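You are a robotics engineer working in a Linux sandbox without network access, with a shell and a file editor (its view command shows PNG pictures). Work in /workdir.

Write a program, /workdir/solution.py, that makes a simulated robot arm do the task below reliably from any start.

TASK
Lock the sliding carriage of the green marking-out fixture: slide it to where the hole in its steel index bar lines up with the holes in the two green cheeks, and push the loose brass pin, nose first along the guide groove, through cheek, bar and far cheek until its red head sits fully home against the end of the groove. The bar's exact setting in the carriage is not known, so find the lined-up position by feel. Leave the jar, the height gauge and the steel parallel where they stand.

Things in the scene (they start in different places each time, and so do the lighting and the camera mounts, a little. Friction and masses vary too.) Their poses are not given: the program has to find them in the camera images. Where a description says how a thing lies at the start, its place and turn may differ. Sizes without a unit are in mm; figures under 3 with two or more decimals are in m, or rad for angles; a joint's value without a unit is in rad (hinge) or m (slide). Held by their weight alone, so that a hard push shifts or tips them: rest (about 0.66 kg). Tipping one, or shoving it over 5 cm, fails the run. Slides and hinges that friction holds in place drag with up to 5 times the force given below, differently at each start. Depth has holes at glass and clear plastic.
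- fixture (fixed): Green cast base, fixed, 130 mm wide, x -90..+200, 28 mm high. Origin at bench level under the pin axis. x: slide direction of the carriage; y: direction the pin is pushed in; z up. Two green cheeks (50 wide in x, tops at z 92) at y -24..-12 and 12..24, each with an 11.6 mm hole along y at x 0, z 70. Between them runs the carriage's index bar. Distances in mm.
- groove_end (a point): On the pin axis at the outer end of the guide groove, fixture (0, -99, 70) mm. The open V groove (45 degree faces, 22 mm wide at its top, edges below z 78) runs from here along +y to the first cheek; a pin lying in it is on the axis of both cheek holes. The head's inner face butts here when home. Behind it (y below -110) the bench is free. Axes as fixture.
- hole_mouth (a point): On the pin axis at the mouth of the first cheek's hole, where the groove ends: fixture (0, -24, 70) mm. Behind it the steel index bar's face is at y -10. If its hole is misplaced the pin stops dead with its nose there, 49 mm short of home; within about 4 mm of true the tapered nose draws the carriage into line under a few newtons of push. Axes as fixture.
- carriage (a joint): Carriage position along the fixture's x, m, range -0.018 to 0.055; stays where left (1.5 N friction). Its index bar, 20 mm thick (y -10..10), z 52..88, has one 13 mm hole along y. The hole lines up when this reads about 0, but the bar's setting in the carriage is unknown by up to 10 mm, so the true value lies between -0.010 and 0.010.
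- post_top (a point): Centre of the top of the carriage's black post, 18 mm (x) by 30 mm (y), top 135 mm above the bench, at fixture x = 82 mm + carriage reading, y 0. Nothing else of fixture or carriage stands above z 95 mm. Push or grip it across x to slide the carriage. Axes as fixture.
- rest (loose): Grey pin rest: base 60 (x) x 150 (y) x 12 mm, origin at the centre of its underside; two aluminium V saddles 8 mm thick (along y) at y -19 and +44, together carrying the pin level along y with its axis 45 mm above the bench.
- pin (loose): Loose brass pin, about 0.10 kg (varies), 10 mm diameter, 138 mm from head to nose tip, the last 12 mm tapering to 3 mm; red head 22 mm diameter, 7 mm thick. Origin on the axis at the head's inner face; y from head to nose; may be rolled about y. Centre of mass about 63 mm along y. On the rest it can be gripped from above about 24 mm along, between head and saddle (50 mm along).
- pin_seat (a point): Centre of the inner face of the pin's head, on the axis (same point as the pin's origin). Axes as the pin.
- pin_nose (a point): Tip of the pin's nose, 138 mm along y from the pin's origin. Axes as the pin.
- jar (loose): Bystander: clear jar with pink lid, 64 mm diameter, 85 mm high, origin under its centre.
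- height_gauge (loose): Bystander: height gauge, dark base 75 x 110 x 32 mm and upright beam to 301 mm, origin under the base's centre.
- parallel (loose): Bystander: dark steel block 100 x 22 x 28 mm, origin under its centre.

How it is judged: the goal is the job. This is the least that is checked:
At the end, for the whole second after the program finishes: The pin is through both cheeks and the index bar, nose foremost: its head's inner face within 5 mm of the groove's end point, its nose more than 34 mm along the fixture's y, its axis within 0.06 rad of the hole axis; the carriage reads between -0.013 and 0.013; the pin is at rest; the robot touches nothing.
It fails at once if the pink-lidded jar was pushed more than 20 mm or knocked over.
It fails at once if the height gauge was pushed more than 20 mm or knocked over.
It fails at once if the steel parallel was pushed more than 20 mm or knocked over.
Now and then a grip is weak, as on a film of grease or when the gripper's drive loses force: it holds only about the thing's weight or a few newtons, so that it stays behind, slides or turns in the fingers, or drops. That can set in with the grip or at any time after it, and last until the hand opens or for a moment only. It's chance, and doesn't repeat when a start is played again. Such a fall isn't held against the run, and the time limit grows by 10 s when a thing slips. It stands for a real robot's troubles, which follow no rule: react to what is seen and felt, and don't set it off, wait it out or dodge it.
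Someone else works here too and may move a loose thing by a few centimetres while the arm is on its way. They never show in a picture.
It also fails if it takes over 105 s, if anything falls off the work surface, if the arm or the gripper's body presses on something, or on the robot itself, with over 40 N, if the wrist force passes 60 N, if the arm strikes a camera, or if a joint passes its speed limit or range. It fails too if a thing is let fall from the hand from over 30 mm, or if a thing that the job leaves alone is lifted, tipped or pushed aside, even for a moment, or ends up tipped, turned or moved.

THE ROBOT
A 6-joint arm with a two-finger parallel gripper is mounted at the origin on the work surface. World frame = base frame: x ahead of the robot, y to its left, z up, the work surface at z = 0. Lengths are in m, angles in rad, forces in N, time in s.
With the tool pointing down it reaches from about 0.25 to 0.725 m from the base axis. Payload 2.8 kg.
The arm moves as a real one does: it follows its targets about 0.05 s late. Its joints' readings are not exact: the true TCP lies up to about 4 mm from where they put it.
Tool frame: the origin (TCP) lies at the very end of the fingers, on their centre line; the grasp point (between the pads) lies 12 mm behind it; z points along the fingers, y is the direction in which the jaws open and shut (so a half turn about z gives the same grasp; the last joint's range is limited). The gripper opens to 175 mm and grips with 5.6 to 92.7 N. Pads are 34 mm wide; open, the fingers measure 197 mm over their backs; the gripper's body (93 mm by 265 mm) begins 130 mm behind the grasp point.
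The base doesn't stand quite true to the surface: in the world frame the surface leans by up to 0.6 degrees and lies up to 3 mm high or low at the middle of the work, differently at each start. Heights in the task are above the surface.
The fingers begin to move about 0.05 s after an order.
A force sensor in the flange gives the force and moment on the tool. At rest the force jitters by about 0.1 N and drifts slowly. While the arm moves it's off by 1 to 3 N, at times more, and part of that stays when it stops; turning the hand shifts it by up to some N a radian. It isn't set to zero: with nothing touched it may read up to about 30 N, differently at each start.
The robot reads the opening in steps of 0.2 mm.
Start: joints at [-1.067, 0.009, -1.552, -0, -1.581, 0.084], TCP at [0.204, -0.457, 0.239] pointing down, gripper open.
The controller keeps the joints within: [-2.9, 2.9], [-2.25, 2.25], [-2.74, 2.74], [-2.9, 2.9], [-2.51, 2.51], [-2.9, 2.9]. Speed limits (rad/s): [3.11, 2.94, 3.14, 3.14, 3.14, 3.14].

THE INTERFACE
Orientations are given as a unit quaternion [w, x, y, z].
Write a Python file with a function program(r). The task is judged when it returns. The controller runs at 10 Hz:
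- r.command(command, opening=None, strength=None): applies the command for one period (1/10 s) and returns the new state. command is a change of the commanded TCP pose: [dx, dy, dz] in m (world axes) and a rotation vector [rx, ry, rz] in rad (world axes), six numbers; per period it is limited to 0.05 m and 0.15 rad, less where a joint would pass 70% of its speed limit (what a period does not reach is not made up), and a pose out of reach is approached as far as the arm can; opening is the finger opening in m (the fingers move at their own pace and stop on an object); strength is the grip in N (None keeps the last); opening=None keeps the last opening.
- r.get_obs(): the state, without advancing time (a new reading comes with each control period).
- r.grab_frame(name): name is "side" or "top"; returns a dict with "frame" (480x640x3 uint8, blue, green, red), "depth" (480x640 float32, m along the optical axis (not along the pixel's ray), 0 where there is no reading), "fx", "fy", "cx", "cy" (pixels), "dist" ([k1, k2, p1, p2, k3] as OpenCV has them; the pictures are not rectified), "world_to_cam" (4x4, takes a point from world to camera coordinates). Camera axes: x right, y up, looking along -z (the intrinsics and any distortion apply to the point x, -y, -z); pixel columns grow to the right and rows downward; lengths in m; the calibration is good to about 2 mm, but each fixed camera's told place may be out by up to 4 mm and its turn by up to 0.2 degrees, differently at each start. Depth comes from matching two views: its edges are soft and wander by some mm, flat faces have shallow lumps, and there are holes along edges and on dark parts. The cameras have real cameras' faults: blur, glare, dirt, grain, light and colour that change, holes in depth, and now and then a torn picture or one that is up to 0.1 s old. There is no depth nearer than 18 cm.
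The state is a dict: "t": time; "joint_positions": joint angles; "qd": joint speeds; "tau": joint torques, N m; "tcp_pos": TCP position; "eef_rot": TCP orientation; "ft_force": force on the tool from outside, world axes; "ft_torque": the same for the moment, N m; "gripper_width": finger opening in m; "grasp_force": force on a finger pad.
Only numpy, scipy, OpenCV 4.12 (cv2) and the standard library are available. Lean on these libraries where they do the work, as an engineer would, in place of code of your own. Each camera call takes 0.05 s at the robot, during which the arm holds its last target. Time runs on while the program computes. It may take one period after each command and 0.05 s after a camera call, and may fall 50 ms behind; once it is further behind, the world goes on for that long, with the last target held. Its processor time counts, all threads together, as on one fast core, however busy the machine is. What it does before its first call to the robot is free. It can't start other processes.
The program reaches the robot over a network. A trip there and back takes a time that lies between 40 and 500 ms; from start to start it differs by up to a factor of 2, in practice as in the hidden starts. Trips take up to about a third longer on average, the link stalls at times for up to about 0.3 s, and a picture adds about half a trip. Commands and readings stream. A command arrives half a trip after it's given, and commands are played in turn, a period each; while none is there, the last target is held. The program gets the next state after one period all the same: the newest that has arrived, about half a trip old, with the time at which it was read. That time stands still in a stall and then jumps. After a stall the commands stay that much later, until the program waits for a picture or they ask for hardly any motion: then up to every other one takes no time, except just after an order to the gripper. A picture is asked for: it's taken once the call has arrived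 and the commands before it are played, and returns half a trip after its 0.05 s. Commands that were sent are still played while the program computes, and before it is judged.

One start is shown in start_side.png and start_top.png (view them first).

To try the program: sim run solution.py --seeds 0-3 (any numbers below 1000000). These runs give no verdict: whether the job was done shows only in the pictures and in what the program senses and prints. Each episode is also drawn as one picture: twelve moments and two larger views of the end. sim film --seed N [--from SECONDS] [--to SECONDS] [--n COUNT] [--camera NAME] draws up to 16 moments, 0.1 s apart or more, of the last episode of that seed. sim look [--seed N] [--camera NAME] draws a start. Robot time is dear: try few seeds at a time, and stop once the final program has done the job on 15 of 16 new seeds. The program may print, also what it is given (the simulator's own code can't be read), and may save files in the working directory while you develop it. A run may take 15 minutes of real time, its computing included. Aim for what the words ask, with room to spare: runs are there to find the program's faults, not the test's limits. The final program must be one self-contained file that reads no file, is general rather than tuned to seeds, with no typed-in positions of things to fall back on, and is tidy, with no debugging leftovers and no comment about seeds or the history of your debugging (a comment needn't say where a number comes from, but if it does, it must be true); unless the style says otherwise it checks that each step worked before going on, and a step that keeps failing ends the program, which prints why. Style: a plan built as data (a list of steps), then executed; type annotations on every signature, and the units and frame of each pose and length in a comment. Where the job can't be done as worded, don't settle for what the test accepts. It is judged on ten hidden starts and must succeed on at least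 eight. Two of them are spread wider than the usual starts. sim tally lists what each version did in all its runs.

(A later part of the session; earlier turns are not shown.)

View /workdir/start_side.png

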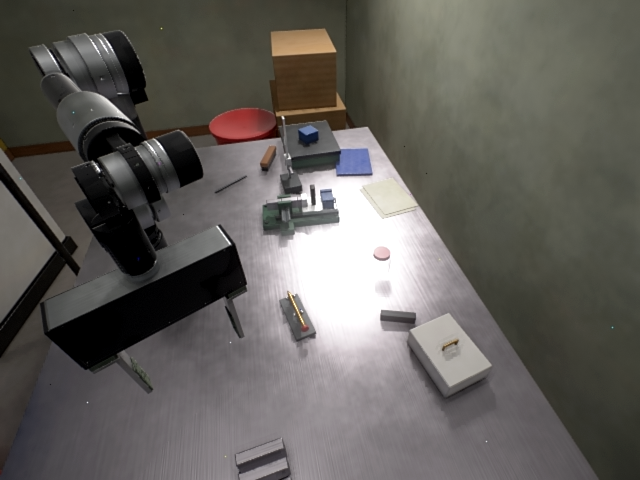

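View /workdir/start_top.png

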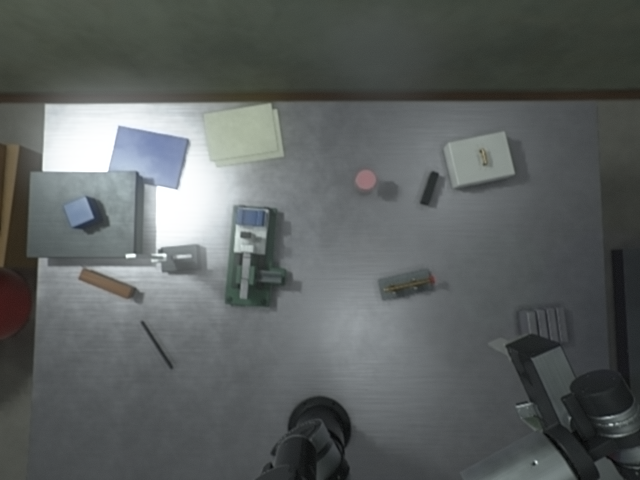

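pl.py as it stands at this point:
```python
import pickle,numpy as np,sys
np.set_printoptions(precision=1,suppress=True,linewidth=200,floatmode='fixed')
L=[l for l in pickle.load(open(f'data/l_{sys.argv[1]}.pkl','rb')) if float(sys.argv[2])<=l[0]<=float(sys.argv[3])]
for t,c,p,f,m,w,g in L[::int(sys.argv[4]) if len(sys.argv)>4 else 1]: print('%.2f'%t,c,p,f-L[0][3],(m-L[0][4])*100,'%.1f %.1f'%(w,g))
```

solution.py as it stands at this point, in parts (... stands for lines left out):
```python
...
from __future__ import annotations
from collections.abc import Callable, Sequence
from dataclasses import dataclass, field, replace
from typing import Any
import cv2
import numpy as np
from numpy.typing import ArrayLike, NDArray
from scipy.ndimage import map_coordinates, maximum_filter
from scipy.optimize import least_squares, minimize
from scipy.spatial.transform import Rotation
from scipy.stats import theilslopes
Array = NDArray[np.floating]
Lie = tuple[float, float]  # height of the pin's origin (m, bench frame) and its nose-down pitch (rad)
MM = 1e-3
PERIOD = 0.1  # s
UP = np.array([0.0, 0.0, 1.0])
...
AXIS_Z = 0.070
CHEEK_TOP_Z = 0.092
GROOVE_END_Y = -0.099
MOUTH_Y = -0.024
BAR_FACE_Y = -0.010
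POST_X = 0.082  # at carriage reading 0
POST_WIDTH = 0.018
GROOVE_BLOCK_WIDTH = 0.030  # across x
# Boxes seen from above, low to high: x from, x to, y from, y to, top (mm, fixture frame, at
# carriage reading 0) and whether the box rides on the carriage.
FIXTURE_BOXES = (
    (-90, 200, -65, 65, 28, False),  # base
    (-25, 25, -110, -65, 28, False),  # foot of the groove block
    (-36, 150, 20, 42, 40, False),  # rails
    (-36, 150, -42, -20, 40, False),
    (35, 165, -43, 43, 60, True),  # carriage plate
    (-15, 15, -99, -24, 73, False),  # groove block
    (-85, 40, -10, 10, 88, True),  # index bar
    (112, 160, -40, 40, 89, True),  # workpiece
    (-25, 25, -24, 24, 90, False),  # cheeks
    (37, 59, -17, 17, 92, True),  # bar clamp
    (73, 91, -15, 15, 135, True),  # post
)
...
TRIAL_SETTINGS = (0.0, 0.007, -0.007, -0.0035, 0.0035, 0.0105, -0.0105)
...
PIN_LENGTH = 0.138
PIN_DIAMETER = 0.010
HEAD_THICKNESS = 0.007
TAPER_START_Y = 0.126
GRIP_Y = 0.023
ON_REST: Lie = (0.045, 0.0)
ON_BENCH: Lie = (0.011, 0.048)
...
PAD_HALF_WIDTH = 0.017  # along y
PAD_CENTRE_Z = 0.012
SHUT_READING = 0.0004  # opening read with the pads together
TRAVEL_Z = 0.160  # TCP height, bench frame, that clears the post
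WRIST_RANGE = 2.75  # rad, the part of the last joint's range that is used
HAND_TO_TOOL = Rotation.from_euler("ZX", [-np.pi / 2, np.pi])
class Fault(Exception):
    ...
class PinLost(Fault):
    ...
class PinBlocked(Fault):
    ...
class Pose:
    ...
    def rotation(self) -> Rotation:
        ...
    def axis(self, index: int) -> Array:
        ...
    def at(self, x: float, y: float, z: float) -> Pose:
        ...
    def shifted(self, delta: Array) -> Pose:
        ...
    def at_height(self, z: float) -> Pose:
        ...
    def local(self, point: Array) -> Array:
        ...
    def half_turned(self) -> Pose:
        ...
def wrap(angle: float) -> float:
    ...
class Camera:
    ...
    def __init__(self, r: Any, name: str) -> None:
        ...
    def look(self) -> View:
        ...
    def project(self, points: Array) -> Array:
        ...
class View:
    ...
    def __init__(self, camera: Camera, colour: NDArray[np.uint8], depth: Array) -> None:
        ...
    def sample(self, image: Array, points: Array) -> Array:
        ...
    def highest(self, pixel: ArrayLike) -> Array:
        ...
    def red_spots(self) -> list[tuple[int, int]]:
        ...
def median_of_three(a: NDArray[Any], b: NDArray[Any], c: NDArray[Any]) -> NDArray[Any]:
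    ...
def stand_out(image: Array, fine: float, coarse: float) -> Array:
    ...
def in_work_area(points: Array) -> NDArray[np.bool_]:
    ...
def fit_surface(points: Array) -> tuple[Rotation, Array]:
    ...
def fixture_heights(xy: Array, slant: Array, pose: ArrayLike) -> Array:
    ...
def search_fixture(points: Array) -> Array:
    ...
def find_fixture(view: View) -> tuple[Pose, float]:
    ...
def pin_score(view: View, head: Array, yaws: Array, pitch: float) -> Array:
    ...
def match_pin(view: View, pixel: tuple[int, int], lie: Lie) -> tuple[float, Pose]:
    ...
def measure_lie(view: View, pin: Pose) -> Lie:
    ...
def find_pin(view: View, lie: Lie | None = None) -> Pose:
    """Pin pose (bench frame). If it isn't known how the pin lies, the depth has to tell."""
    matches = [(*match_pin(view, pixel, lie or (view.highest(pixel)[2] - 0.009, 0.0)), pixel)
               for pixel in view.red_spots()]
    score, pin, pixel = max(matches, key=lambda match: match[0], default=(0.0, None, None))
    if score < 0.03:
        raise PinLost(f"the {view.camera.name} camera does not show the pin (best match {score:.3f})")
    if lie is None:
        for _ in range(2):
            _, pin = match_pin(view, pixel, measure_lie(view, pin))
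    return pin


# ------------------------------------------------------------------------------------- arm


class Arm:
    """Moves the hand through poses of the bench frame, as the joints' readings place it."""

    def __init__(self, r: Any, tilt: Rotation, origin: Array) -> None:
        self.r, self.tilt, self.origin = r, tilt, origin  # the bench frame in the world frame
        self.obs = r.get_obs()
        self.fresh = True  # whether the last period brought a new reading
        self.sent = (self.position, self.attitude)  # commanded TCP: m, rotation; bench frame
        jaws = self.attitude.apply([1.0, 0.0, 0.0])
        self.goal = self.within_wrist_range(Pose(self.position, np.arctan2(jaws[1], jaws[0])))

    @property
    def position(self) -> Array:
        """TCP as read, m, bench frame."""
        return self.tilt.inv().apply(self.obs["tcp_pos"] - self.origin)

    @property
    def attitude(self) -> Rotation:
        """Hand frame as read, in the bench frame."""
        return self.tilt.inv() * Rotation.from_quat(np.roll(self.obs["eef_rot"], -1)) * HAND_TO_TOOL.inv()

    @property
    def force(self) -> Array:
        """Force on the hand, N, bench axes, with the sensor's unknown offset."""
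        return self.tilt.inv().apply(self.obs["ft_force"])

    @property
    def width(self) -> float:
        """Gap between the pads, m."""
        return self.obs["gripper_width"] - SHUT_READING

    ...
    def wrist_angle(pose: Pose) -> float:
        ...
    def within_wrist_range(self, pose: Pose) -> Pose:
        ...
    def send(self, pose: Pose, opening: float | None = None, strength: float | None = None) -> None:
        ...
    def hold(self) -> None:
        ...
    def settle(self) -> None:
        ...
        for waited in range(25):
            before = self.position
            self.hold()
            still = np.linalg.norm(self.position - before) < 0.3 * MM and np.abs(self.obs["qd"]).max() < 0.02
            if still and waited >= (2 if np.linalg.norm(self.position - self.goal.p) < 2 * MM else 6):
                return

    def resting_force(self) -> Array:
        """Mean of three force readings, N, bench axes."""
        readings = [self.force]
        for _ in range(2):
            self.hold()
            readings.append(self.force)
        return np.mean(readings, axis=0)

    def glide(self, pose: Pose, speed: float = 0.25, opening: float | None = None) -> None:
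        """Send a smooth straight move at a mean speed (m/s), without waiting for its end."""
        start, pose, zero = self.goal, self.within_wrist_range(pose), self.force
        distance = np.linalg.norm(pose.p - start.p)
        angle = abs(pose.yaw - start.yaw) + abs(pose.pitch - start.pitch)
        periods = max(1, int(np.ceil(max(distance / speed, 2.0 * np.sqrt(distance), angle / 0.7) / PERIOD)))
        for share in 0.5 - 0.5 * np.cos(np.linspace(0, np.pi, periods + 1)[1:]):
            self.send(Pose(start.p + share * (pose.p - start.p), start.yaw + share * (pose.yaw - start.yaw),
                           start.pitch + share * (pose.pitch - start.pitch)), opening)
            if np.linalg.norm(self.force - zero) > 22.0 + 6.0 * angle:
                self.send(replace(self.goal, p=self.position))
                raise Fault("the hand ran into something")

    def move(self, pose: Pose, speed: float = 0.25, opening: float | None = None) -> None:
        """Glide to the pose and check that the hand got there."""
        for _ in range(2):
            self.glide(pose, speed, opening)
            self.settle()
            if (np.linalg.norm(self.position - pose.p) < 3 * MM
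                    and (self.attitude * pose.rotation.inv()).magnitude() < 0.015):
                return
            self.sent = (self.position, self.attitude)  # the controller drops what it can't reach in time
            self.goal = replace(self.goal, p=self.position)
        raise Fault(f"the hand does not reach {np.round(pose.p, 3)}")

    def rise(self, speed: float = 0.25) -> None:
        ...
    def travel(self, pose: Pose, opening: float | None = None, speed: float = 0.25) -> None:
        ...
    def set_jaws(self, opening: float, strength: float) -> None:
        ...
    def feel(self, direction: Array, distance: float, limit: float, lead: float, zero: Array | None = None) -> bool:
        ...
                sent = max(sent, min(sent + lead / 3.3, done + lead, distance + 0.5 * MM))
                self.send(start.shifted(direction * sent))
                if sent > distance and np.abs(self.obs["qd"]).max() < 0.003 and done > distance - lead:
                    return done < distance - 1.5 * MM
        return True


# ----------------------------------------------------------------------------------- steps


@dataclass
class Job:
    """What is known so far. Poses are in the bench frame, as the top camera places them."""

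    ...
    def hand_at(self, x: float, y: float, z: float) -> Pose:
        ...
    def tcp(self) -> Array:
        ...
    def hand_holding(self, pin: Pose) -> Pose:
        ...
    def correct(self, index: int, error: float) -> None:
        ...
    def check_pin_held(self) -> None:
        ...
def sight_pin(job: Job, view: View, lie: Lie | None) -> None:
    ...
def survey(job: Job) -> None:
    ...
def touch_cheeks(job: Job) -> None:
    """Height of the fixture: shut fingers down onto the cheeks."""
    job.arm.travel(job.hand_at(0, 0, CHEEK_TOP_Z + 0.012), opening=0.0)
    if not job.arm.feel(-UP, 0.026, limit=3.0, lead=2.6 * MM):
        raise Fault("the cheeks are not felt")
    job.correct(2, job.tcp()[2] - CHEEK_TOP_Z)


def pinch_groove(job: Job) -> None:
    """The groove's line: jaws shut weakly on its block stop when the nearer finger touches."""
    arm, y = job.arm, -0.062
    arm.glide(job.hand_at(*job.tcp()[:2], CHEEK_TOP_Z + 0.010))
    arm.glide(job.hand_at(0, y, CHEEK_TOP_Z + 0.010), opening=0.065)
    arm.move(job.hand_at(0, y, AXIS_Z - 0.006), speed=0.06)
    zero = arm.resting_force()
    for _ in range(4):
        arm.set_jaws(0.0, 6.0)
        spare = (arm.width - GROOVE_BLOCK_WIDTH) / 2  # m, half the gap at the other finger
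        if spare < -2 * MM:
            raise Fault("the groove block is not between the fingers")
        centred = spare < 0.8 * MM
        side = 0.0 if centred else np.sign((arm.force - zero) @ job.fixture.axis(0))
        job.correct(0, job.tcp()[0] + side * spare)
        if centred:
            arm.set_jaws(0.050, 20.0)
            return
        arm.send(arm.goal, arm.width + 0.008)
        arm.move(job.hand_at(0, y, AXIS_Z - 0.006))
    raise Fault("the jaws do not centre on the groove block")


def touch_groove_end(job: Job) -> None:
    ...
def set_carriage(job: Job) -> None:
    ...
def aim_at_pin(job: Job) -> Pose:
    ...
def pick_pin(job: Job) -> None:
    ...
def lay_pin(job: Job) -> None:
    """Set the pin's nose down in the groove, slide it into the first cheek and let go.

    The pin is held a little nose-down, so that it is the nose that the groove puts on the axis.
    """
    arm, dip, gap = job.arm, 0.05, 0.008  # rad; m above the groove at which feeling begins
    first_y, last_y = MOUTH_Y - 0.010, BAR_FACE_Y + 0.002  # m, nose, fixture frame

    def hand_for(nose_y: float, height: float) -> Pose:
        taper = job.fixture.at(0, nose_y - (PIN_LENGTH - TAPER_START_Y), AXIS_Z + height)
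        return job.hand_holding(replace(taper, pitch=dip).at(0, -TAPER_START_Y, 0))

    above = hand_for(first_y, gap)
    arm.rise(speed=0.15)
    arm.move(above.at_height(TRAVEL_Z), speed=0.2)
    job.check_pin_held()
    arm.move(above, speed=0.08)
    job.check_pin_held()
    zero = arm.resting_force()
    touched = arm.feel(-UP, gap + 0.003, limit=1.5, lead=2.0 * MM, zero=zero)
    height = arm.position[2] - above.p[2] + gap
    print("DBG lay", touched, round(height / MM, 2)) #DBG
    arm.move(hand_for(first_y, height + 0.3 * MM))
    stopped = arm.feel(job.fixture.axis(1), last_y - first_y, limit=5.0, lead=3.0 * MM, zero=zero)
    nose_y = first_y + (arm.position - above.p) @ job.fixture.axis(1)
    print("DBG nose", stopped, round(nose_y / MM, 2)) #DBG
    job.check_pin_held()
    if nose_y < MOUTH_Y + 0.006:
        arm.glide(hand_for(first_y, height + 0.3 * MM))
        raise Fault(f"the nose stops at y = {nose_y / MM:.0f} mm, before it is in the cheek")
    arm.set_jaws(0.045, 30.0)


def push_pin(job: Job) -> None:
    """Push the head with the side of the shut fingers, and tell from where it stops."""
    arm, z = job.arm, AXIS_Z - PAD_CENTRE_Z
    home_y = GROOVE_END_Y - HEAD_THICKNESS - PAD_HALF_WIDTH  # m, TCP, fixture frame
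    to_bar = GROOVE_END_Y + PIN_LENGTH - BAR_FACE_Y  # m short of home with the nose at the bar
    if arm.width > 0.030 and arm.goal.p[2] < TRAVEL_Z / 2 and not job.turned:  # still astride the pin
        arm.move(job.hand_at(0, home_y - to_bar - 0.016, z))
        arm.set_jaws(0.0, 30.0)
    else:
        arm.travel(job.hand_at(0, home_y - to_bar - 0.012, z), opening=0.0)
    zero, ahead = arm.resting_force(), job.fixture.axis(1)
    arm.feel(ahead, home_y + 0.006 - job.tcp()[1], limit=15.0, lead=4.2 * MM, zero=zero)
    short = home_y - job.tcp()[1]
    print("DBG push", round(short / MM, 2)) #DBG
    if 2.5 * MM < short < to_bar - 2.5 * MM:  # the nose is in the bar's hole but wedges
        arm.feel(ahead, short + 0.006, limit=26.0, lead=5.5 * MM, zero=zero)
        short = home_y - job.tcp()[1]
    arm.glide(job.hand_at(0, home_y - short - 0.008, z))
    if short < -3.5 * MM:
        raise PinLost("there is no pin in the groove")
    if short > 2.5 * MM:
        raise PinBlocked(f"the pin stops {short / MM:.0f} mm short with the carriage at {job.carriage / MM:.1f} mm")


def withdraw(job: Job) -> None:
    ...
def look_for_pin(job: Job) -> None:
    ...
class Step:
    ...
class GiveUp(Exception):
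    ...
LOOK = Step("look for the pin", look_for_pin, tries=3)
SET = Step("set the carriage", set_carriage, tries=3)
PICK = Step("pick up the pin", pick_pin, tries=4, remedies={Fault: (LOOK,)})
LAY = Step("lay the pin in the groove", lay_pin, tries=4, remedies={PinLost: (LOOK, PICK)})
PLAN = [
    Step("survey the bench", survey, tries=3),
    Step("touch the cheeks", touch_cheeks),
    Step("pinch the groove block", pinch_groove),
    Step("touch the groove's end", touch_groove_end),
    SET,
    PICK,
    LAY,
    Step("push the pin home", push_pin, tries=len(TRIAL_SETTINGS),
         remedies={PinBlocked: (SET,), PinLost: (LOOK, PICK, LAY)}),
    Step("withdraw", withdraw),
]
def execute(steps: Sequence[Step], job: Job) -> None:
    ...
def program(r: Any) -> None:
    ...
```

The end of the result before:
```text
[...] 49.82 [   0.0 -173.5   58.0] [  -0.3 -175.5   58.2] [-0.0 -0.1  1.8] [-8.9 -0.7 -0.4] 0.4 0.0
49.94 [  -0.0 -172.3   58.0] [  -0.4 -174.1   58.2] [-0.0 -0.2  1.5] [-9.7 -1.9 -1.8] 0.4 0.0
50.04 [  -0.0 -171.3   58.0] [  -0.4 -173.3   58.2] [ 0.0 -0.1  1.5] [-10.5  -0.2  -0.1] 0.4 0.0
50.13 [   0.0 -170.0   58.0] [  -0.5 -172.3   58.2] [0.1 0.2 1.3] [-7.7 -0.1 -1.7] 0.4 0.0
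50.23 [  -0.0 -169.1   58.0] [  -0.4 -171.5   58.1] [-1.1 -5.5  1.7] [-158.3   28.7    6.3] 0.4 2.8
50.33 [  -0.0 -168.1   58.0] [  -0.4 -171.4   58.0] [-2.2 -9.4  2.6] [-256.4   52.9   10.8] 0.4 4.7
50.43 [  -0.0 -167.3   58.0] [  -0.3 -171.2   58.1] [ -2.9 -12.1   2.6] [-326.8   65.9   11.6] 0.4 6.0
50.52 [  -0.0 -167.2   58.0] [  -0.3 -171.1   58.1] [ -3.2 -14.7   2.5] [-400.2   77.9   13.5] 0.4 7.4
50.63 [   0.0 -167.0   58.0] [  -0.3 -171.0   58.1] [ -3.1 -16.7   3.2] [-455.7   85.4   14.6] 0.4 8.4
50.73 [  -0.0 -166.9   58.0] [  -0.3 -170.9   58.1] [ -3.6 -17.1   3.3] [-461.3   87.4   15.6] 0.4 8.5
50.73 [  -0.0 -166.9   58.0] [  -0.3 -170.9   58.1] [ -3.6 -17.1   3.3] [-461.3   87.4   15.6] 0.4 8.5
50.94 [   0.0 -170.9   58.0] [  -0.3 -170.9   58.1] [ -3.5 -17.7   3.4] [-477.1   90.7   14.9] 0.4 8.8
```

```bash
cd /workdir; python3 - <<'E'
s=open('solution.py').read()
def rep(a,b,n=1):
    global s
    assert s.count(a)>=1,a
    s=s.replace(a,b) if n==0 else s.replace(a,b,n)
a=s.index("    def feel("); b=s.index("# ----------------------------------------------------------------------------------- steps")
s=s[:a]+'''    def feel(self, direction: Array, distance: float, limit: float, lead: float) -> bool:
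        """Advance along a unit vector (bench frame) by a distance (m); True if something stops the hand.

        Stopped means a load over limit (N). A target that leads the last reading by lead (m) only
        creeps on, which bounds the force however late the readings come. A stopped hand is left
        resting against the obstacle.
        """
        start, sent = self.goal, 0.0

        def done() -> float:
            return (self.position - start.p) @ direction

        def stopped() -> bool:
            if -self.load @ direction > limit:
                self.hold()  # one reading may be a jolt
            return -self.load @ direction > limit

        while not stopped():
            if sent >= distance:
                self.settle()
                if not stopped():
                    return False
            elif self.fresh:
                sent = min(distance, sent + np.clip(lead - (sent - done()), 0.25 * MM, lead / 3))
                self.send(start.shifted(direction * sent))
            else:
                self.hold()
        self.send(start.shifted(direction * done()))
        return True


'''+s[b:]
a=s.index("    def resting_force("); b=s.index("    def glide(")
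s=s[:a]+'''    def tare(self) -> None:
        """Take the mean of three force readings as zero load; the hand must be at rest and free."""
        readings = [self.force]
        for _ in range(2):
            self.hold()
            readings.append(self.force)
        self.zero = np.mean(readings, axis=0)

'''+s[b:]
rep('''    @property
    def width(''','''    @property
    def load(self) -> Array:
        """Force on the hand since it was last free, N, bench axes."""
        return self.force - self.zero

    @property
    def width(''')
rep("        self.sent = (self.position, self.attitude)  # commanded","        self.zero = self.force\n        self.sent = (self.position, self.attitude)  # commanded")
rep("start, pose, zero = self.goal, self.within_wrist_range(pose), self.force","start, pose = self.goal, self.within_wrist_range(pose)\n        heading = (pose.p - start.p) / max(np.linalg.norm(pose.p - start.p), 1 * MM)")
rep("if np.linalg.norm(self.force - zero) > 22.0 + 6.0 * angle:","if -self.load @ heading > 20.0 + 5.0 * angle:  # turning shifts the sensor's offset")
rep("""magnitude() < 0.015):
""","""magnitude() < 0.015):
                self.zero = self.force
""")
rep("    if not job.arm.feel(-UP, 0.026","    if not job.arm.feel(-UP, 0.026")
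rep("    zero = arm.resting_force()\n    for _ in range(4):","    for _ in range(4):")
rep('''        centred = spare < 0.8 * MM
        side = 0.0 if centred else np.sign((arm.force - zero) @ job.fixture.axis(0))
        job.correct(0, job.tcp()[0] + side * spare)
        if centred:''','''        print("DBG pinch", round(spare / MM, 2), round(arm.load @ job.fixture.axis(0), 1), round(job.tcp()[0] / MM, 2)) #DBG
        job.correct(0, job.tcp()[0] + np.sign(arm.load @ job.fixture.axis(0)) * spare)
        if spare < 1 * MM:''')
rep("GROOVE_BLOCK_WIDTH = 0.030 ","GROOVE_BLOCK_WIDTH = 0.0303 ")
rep('''    zero = arm.resting_force()
    touched = arm.feel(-UP, gap + 0.003, limit=1.5, lead=2.0 * MM, zero=zero)
    height = arm.position[2] - above.p[2] + gap
    print("DBG lay", touched, round(height / MM, 2)) #DBG
    arm.move(hand_for(first_y, height + 0.3 * MM))
''','''    arm.tare()
    touched = arm.feel(-UP, gap + 0.007, limit=1.5, lead=2.4 * MM)
    # A pin that gives way in the fingers is not felt, but it does lie in the groove.
    height = arm.position[2] - above.p[2] + gap + 0.5 * MM if touched else 0.0
    print("DBG lay", touched, round(height / MM, 2), arm.load.round(1)) #DBG
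    arm.glide(hand_for(first_y, height))
''')
rep(", zero=zero","",0)
rep("hand_for(first_y, height + 0.3 * MM)","hand_for(first_y, height)")
rep('round(nose_y / MM, 2))','round(nose_y / MM, 2), job.fixture.rotation.inv().apply(arm.load).round(1))')
rep("    zero, ahead = arm.resting_force(), job.fixture.axis(1)","    ahead = job.fixture.axis(1)")
rep("limit=15.0, lead=4.2","limit=14.0, lead=4.5")
rep("limit=26.0, lead=5.5","limit=26.0, lead=4.5")
open('solution.py','w').write(s)
E
cat solution.py hook.py > dev.py; sim run dev.py --seeds 2-7
```

```text
seed 2: ran (58.0 s, 0.52 s of it while the program computed)
  peaks (forces smoothed over 0.04 s; joint_speed as a share of its limit): {'wrist_N': 38.52, 'joint_speed': 0.46}
  printed:
      0.5 s  survey the bench: done
       fixture [535.7  68.3   0. ] -0.247 37.0 pin [ 595.1 -332.6   45. ] 0.55 0.0 side [ 4.1 -4.3  0. ]
      9.3 s  touch the cheeks: done
    DBG pinch 4.51 -12.0 -2.15
    DBG pinch 0.01 -0.8 -0.1
     13.6 s  pinch the groove block: done
     17.4 s  touch the groove's end: done
       offset [-7.1 -0.4 -0.8]
     24.5 s  set the carriage: done
     37.1 s  pick up the pin: done
       fixture [535.7  68.3   0. ] -0.247 -0.6 pin [ 597.5 -334.7   45. ] 0.551 0.0 side [ 4.1 -4.3  0. ]
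    DBG lay True 0.32 [-1.9  0.4  3.3]
    DBG nose False -8.14 [-3.  -0.7 -0.6]
     47.4 s  lay the pin in the groove: done
    DBG push -0.12
     55.3 s  push the pin home: done
     56.5 s  withdraw: done
    The pin is home and the carriage is locked.
    tag 53_6
seed 3: ran (51.1 s, 0.58 s of it while the program computed)
  peaks (forces smoothed over 0.04 s; joint_speed as a share of its limit): {'wrist_N': 28.25, 'joint_speed': 0.42}
  printed:
      0.4 s  survey the bench: done
       fixture [416.4 111.1   0. ] 0.044 21.5 pin [ 382.  -342.8   45. ] -0.018 0.0 side [ 0.  -4.4  0. ]
      8.3 s  touch the cheeks: done
    DBG pinch 0.64 -11.7 -2.38
     11.2 s  pinch the groove block: done
     15.6 s  touch the groove's end: done
       offset [-3.2  3.8 -4.4]
     21.5 s  set the carriage: done
     31.0 s  pick up the pin: done
       fixture [416.4 111.1   0. ] 0.044 0.3 pin [ 382.  -342.8   45. ] -0.018 0.0 side [ 0.  -4.4  0. ]
    DBG lay True -0.78 [-2.2 -0.1  2.8]
    DBG nose False -8.01 [-3.7 -1.   1.3]
     40.7 s  lay the pin in the groove: done
    DBG push -0.11
     48.5 s  push the pin home: done
     49.6 s  withdraw: done
    The pin is home and the carriage is locked.
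    tag 41_11
seed 4: ran (55.27 s, 0.4 s of it while the program computed)
  peaks (forces smoothed over 0.04 s; joint_speed as a share of its limit): {'wrist_N': 25.27, 'joint_speed': 0.44}
  printed:
      0.5 s  survey the bench: done
       fixture [479.6 212.7   0. ] -0.256 36.3 pin [ 554.6 -269.8   45. ] 0.301 0.0 side [-0.9 -2.1  0. ]
      8.7 s  touch the cheeks: done
    DBG pinch 0.01 -6.3 -0.66
     11.5 s  pinch the groove block: done
     15.6 s  touch the groove's end: done
       offset [-0.4  1.2  2.1]
     21.2 s  set the carriage: done
     33.6 s  pick up the pin: done
       fixture [479.6 212.7   0. ] -0.256 0.1 pin [ 554.7 -269.8   45. ] 0.248 0.0 side [-0.9 -2.1  0. ]
    DBG lay True -0.61 [-2.2  0.4  3.6]
    DBG nose False -8.23 [-2.5 -0.7  0.7]
     44.5 s  lay the pin in the groove: done
    DBG push -0.07
     52.5 s  push the pin home: done
     53.8 s  withdraw: done
    The pin is home and the carriage is locked.
    tag 47_21
seed 5: ran (50.58 s, 0.53 s of it while the program computed)
  peaks (forces smoothed over 0.04 s; joint_speed as a share of its limit): {'wrist_N': 17.66, 'joint_speed': 0.37}
  printed:
      0.5 s  survey the bench: done
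       fixture [600.7  96.2   0. ] -0.128 18.8 pin [ 469.  -453.9   45. ] 0.153 0.0 side [0.4 2.6 0. ]
      8.8 s  touch the cheeks: done
    DBG pinch 0.01 -5.0 -1.15
     11.9 s  pinch the groove block: done
     15.8 s  touch the groove's end: done
       offset [-1.   1.2 -5.3]
     21.5 s  set the carriage: done
     31.5 s  pick up the pin: done
       fixture [600.7  96.2   0. ] -0.128 0.5 pin [ 469.  -453.9   45. ] 0.153 0.0 side [0.4 2.6 0. ]
    DBG lay True -1.19 [-1.8 -0.8  2.7]
    DBG nose False -8.12 [-2.4 -1.1  1. ]
     41.3 s  lay the pin in the groove: done
    DBG push -0.09
     48.1 s  push the pin home: done
     49.1 s  withdraw: done
    The pin is home and the carriage is locked.
    tag 60_9
seed 6: ran (64.15 s, 0.61 s of it while the program computed)
  peaks (forces smoothed over 0.04 s; joint_speed as a share of its limit): {'wrist_N': 25.24, 'joint_speed': 0.4}
  printed:
      0.5 s  survey the bench: done
       fixture [499.4 101.2   0. ] -0.073 48.5 pin [ 448.5 -386.7   45. ] -0.058 0.0 side [-2.5 -7.2  0. ]
      9.3 s  touch the cheeks: done
    DBG pinch 0.01 -4.4 -0.41
     12.2 s  pinch the groove block: done
     17.1 s  touch the groove's end: done
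       offset [-0.2  2.8 -0.7]
     23.8 s  set the carriage: done
     34.6 s  pick up the pin: done
       fixture [499.4 101.2   0. ] -0.073 0.3 pin [ 448.5 -386.7   45. ] -0.058 0.0 side [-2.5 -7.2  0. ]
    DBG lay True -3.39 [-2.7 -0.6  5.2]
    DBG nose True -11.58 [-3.8 -5.2 10.2]
     53.6 s  lay the pin in the groove: done
    DBG push -0.13
     61.5 s  push the pin home: done
     62.7 s  withdraw: done
    The pin is home and the carriage is locked.
    tag 49_10
seed 7: ran (69.46 s, 0.68 s of it while the program computed)
  peaks (forces smoothed over 0.04 s; joint_speed as a share of its limit): {'wrist_N': 28.9, 'joint_speed': 0.46}
  printed:
      0.4 s  survey the bench: done
       fixture [441.7 192.5   0. ] -0.161 28.9 pin [ 411.3 -386.8   45. ] -0.541 0.0 side [ 1.3 -3.7  0. ]
      8.1 s  touch the cheeks: done
    DBG pinch 0.01 -3.1 -0.54
     10.8 s  pinch the groove block: done
     14.6 s  touch the groove's end: done
       offset [-0.1  3.  -1.6]
     19.8 s  set the carriage: done
     31.2 s  pick up the pin: done
       fixture [441.7 192.5   0. ] -0.161 0.2 pin [ 411.8 -386.8   45. ] -0.472 0.0 side [ 1.3 -3.7  0. ]
    DBG lay True -1.5 [-2.6  0.6  3.6]
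    DBG nose True -10.32 [ -0.8 -14.4   4.2]
     40.6 s  lay the pin in the groove: done
    DBG push 47.74
     44.5 s  push the pin home: the pin stops 48 mm short with the carriage at 0.2 mm
     49.6 s  set the carriage: done
    DBG push 47.75
     53.9 s  push the pin home: the pin stops 48 mm short with the carriage at 6.6 mm
     59.0 s  set the carriage: done
    DBG push -0.07
     66.9 s  push the pin home: done
     68.0 s  withdraw: done
    The pin is home and the carriage is locked.
    tag 44_19
seed 2 drawn, picture: /workdir/pics/film_13_2.png
seed 3 drawn, picture: /workdir/pics/film_13_3.png
seed 4 drawn, picture: /workdir/pics/film_13_4.png
seed 5 drawn, picture: /workdir/pics/film_13_5.png
seed 6 drawn, picture: /workdir/pics/film_13_6.png
seed 7 drawn, picture: /workdir/pics/film_13_7.png
6 run
```

```bash
cd /workdir; cat > pk.py <<'E'
import pickle,numpy as np,sys
for tag in sys.argv[1:]:
    L=pickle.load(open(f'data/l_{tag}.pkl','rb')); F=np.array([l[3] for l in L]); t=np.array([l[0] for l in L]); F=F-np.median(F,0); n=np.linalg.norm(F,axis=1)
    print(tag,[(round(float(t[i]),1),F[i].round().tolist()) for i in range(len(n)) if n[i]>19 and n[i]==n[max(0,i-10):i+10].max()])
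E
python3 pk.py 53_6 41_11 47_21 60_9 49_10 44_19; python3 pl.py 49_10 37.5 54 3
cat > th.py <<'E'
import pickle,sys,numpy as np,cv2
import solution as S
np.set_printoptions(precision=1,suppress=True)
class R:
    def __init__(s,fr): s.fr=list(fr)
    def grab_frame(s,n): f=s.fr.pop(0); assert f['name']==n; return f
rows=[]
for tag in sys.argv[1:]:
    r=R(pickle.load(open(f'data/f_{tag}.pkl','rb'))); C={n:S.Camera(r,n) for n in('top','side')}; row=[]; print(tag)
    while r.fr:
        f=r.fr[0]; v=C[f['name']].look(); p=S.find_pin(v,S.ON_REST); print('  ',f['name'],p.p*1e3,'%.3f'%p.yaw)
        px=v.camera.project(np.array([p.p,p.at(0,.138,0).p])); c=px.mean(0).astype(int); 
        for im in (f['frame'],np.clip(np.dstack([0*v.red,v.brass,v.red])*(1500 if f['name']=='top' else 600),0,255).astype(np.uint8)):
            im=cv2.resize(im[c[1]-40:c[1]+40,c[0]-40:c[0]+40],(320,320),interpolation=cv2.INTER_CUBIC)
            for q in px: cv2.circle(im,tuple(((q-c+40.5)*4).astype(int).tolist()),2,(255,255,255),-1)
            row.append(im)
    rows.append(np.hstack(row[:6]))
cv2.imwrite('o.png',np.vstack(rows[:6]))
E
python3 th.py 53_6 47_21 44_19 49_10 41_11 60_9 52_4 57_18
```

View /workdir/o.png

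```text
53_6 [(23.2, [-1.0, -5.0, -39.0]), (55.2, [1.0, -19.0, 1.0])]
41_11 [(8.4, [-7.0, 1.0, 26.0]), (10.8, [-17.0, 1.0, 12.0]), (19.4, [7.0, 12.0, -25.0]), (48.4, [1.0, -20.0, -2.0])]
47_21 [(10.8, [-24.0, 1.0, 5.0]), (52.5, [-1.0, -23.0, 10.0])]
60_9 []
49_10 [(61.5, [-2.0, -25.0, -2.0])]
44_19 [(8.1, [-6.0, -1.0, 24.0]), (14.4, [-4.0, -16.0, 9.0]), (18.5, [7.0, -3.0, -24.0]), (44.4, [-3.0, -20.0, 4.0]), (47.8, [-8.0, -2.0, -18.0]), (53.8, [-2.0, -23.0, 5.0]), (57.7, [7.0, -2.0, -28.0]), (66.7, [-3.0, -21.0, 7.0])]
37.54 [   0.0 -149.5  104.4] [  -0.0 -149.9  126.4] [0.0 0.0 0.0] [0.0 0.0 0.0] 9.4 30.0
37.86 [   0.0 -149.5   77.2] [  -0.2 -149.8   90.7] [ 1.1 -0.3  0.1] [ 2.9  0.1 -0.5] 9.4 30.0
38.16 [   0.0 -149.5   71.2] [  -0.5 -149.8   72.4] [-1.6 -0.1  2.5] [24.7 54.4 15.2] 9.4 30.0
38.43 [   0.0 -149.5   71.2] [  -0.2 -149.9   71.7] [-2.9 -0.7  3.9] [21.8 90.2 28.2] 9.4 30.1
38.75 [   0.0 -149.5   70.4] [  -0.0 -149.9   71.7] [-3.4 -0.9  3.7] [ 15.1 105.8  32.9] 9.4 30.1
39.06 [   0.0 -149.5   69.1] [   0.2 -149.9   70.4] [-4.0 -1.1  4.7] [  4.2 115.7  34.9] 9.4 30.0
39.34 [   0.0 -149.5   67.7] [   0.3 -149.9   69.5] [-4.0 -1.6  5.0] [ -0.9 115.7  36.1] 9.4 30.0
39.64 [   0.0 -149.5   66.3] [   0.2 -149.9   68.0] [-3.7 -2.0  4.9] [ -2.7 114.8  35.3] 9.4 30.0
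39.95 [   0.0 -149.5   65.2] [   0.2 -149.9   66.4] [-3.2 -1.6  4.8] [ -1.5 110.1  35.1] 9.4 30.0
40.26 [   0.0 -149.5   63.7] [   0.1 -149.8   64.9] [-3.4 -1.6  5.0] [ -1.5 110.9  33.9] 9.4 30.0
40.55 [   0.0 -149.5   62.2] [   0.2 -149.8   63.9] [-3.4 -1.6  4.8] [ -3.9 113.8  35.6] 9.4 30.0
40.85 [   0.0 -149.5   60.7] [   0.2 -149.8   62.4] [-3.6 -1.1  4.5] [ -0.0 112.4  34.8] 9.4 30.0
41.16 [   0.0 -149.5   59.5] [   0.1 -149.8   60.9] [-3.7 -1.6  4.8] [ 11.1 114.2  35.7] 9.4 30.0
41.46 [   0.0 -149.5   58.1] [  -0.1 -149.8   59.5] [-5.3 -1.2  8.8] [ 12.2 156.5  27.5] 9.4 30.0
41.74 [   0.0 -149.5   59.8] [  -0.1 -149.8   59.0] [-5.6 -1.5  9.0] [ -1.5 163.3  26.3] 9.4 30.0
42.06 [   0.0 -146.8   59.8] [  -0.1 -149.8   59.0] [-6.1 -1.4  8.4] [  2.9 184.2  30.4] 9.4 30.0
42.34 [   0.0 -146.0   59.8] [  -0.2 -149.3   59.0] [-7.0 -3.5  8.7] [-47.8 207.2  32.1] 9.4 30.0
42.65 [   0.0 -145.3   59.8] [  -0.2 -148.6   59.0] [-6.9 -3.4  8.5] [-49.1 210.8  31.3] 9.4 30.0
42.95 [   0.0 -144.5   59.8] [  -0.1 -147.9   59.0] [-7.2 -3.6  8.6] [-51.9 213.9  30.7] 9.4 30.0
43.25 [   0.0 -143.8   59.8] [  -0.1 -147.1   59.0] [-6.9 -3.1  8.7] [-49.8 212.1  31.0] 9.4 30.0
43.55 [   0.0 -143.0   59.8] [  -0.2 -146.4   59.0] [-7.4 -3.4  8.4] [-53.4 216.9  29.9] 9.4 30.0
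43.85 [   0.0 -142.3   59.8] [  -0.1 -145.7   59.0] [-7.2 -3.4  8.7] [-53.0 219.7  30.3] 9.4 30.0
44.14 [   0.0 -141.8   59.8] [  -0.2 -145.1   59.0] [-6.9 -3.8  9.0] [-57.5 213.6  29.4] 9.4 30.0
44.46 [   0.0 -141.0   59.8] [  -0.2 -144.3   59.0] [-7.5 -4.0  9.2] [-59.4 215.5  29.6] 9.4 30.0
44.76 [   0.0 -140.3   59.8] [  -0.2 -143.6   59.0] [-7.1 -4.0  9.8] [-62.6 207.6  27.4] 9.4 30.0
45.03 [   0.0 -139.5   59.8] [  -0.2 -142.9   59.1] [-6.7 -3.9  9.8] [-63.5 205.5  26.3] 9.4 30.0
45.35 [   0.0 -138.8   59.8] [  -0.2 -142.1   59.0] [-6.7 -4.2 10.2] [-65.9 204.8  26.1] 9.4 30.0
45.66 [   0.0 -138.0   59.8] [  -0.2 -141.4   59.1] [-6.7 -4.1 10.2] [-65.7 203.0  25.3] 9.4 30.0
45.93 [   0.0 -137.3   59.8] [  -0.3 -140.7   59.0] [-6.5 -4.0 10.3] [-71.7 199.6  25.3] 9.4 30.0
46.26 [   0.0 -136.5   59.8] [  -0.3 -139.9   59.1] [-6.8 -4.1 10.4] [-72.0 199.7  25.1] 9.4 30.0
46.56 [   0.0 -135.8   59.8] [  -0.2 -139.2   59.1] [-6.8 -4.5 10.5] [-74.1 199.9  23.7] 9.4 30.0
46.83 [   0.0 -135.0   59.8] [  -0.3 -138.5   59.1] [-6.9 -4.7 10.8] [-77.0 201.8  23.6] 9.4 30.0
47.14 [   0.0 -134.3   59.8] [  -0.3 -137.8   59.1] [-6.4 -4.6 10.9] [-80.6 190.1  23.9] 9.4 30.0
47.44 [   0.0 -133.5   59.8] [  -0.3 -137.0   59.1] [-6.3 -4.8 11.4] [-83.7 190.7  22.4] 9.4 30.0
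47.75 [   0.0 -132.8   59.8] [  -0.3 -136.3   59.1] [-6.3 -4.6 11.0] [-79.4 186.9  23.4] 9.4 30.0
47.93 [   0.0 -132.0   59.8] [  -0.3 -135.8   59.1] [-6.1 -4.5 11.4] [-81.7 186.8  21.7] 9.4 30.0
48.36 [  -0.0 -131.8   59.8] [  -0.3 -135.0   59.1] [-6.3 -4.4 12.0] [-85.4 188.5  20.2] 9.4 30.0
48.66 [  -0.0 -131.0   59.8] [  -0.3 -134.7   59.1] [-6.5 -4.5 11.8] [-84.8 187.5  19.5] 9.4 30.0
48.95 [  -0.0 -130.3   59.8] [  -0.3 -133.9   59.1] [-5.8 -4.8 12.0] [-91.1 184.5  19.9] 9.4 30.0
49.25 [  -0.0 -129.5   59.8] [  -0.3 -133.2   59.1] [-6.6 -4.8 11.9] [-92.5 187.8  18.9] 9.4 30.0
49.52 [  -0.0 -128.8   59.8] [  -0.3 -132.5   59.1] [-6.4 -5.0 12.4] [-93.8 186.2  20.9] 9.4 30.0
49.86 [  -0.0 -128.0   59.8] [  -0.3 -131.7   59.2] [-6.3 -4.8 12.5] [-95.6 188.2  18.8] 9.4 30.0
50.14 [  -0.0 -127.3   59.8] [  -0.3 -131.0   59.2] [-6.5 -4.8 12.8] [-98.6 189.3  19.3] 9.4 30.0
50.41 [  -0.0 -126.5   59.8] [  -0.3 -130.4   59.2] [-6.4 -4.9 12.7] [-99.3 190.3  17.2] 9.4 30.0
50.76 [  -0.0 -125.8   59.8] [  -0.3 -129.6   59.2] [-6.5 -5.4 13.3] [-112.5  191.6   19.0] 9.4 30.0
51.05 [  -0.0 -125.0   59.8] [  -0.3 -128.9   59.3] [-6.2 -5.3 13.4] [-116.8  192.3   18.8] 9.4 30.0
51.36 [  -0.0 -124.3   59.8] [  -0.3 -128.2   59.3] [-6.3 -5.4 13.5] [-124.2  193.1   21.3] 9.4 30.0
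51.66 [  -0.0 -123.5   59.8] [  -0.2 -127.5   59.3] [-6.6 -5.8 13.6] [-127.5  193.2   21.2] 9.4 30.0
51.94 [   0.0 -123.5   59.8] [  -0.3 -127.1   59.3] [-6.7 -5.9 13.9] [-132.8  194.6   20.3] 9.4 30.0
52.08 [   0.0 -123.5   59.8] [  -0.3 -127.1   59.3] [-6.6 -5.8 14.1] [-133.2  195.0   20.1] 9.4 30.0
52.55 [   0.0 -123.5   59.8] [  -0.3 -127.1   59.3] [-6.9 -6.0 14.0] [-133.2  195.8   20.6] 9.4 30.0
52.83 [   0.0 -123.5   59.8] [  -0.3 -127.0   59.3] [-6.7 -5.9 13.9] [-133.4  195.0   22.7] 9.4 30.0
53.16 [  -0.0 -127.1   59.8] [  -0.0 -128.1   59.2] [0.6 0.2 0.4] [ 5.2 -3.3 -0.1] 18.0 0.0
53.46 [  -0.0 -127.1   59.8] [   0.7 -128.0   59.7] [0.8 0.1 1.1] [ 4.9 -1.2 -0.6] 44.9 0.0
53.73 [  -0.0 -132.9   59.6] [   0.7 -128.0   60.2] [ 0.4 -0.4  1.0] [ 2.5  0.1 -0.6] 44.9 0.0
53_6
   top [ 595.1 -332.6   45. ] 0.550
   side [ 591.  -328.3   45. ] 0.560
   side [ 593.4 -330.4   45. ] 0.551
   side [ 591.7 -331.6   45. ] 0.527
47_21
   top [ 554.6 -269.8   45. ] 0.301
   side [ 555.6 -267.7   45. ] 0.275
   side [ 555.6 -267.7   45. ] 0.248
   side [ 555.5 -267.8   45. ] 0.288
44_19
   top [ 411.3 -386.8   45. ] -0.541
   side [ 410.  -383.1   45. ] -0.517
   side [ 410.5 -383.2   45. ] -0.472
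   side [ 410.5 -383.2   45. ] -0.470
49_10
   top [ 448.5 -386.7   45. ] -0.058
   side [ 451.  -379.5   45. ] -0.073
   side [ 450.7 -379.5   45. ] -0.076
41_11
   top [ 382.  -342.8   45. ] -0.018
   side [ 382.  -338.4   45. ] 0.005
   side [ 382.  -338.4   45. ] 0.005
60_9
   top [ 469.  -453.9   45. ] 0.153
   side [ 468.6 -456.4   45. ] 0.152
   side [ 468.5 -456.5   45. ] 0.150
52_4
   top [ 491.  -420.1   45. ] 0.366
   side [ 487.3 -421.5   45. ] 0.390
   side [ 487.4 -421.4   45. ] 0.365
57_18
   top [ 481.2 -438.2   45. ] -0.398
   side [ 483.4 -446.2   45. ] -0.395
   side [ 483.4 -446.2   45. ] -0.402
```

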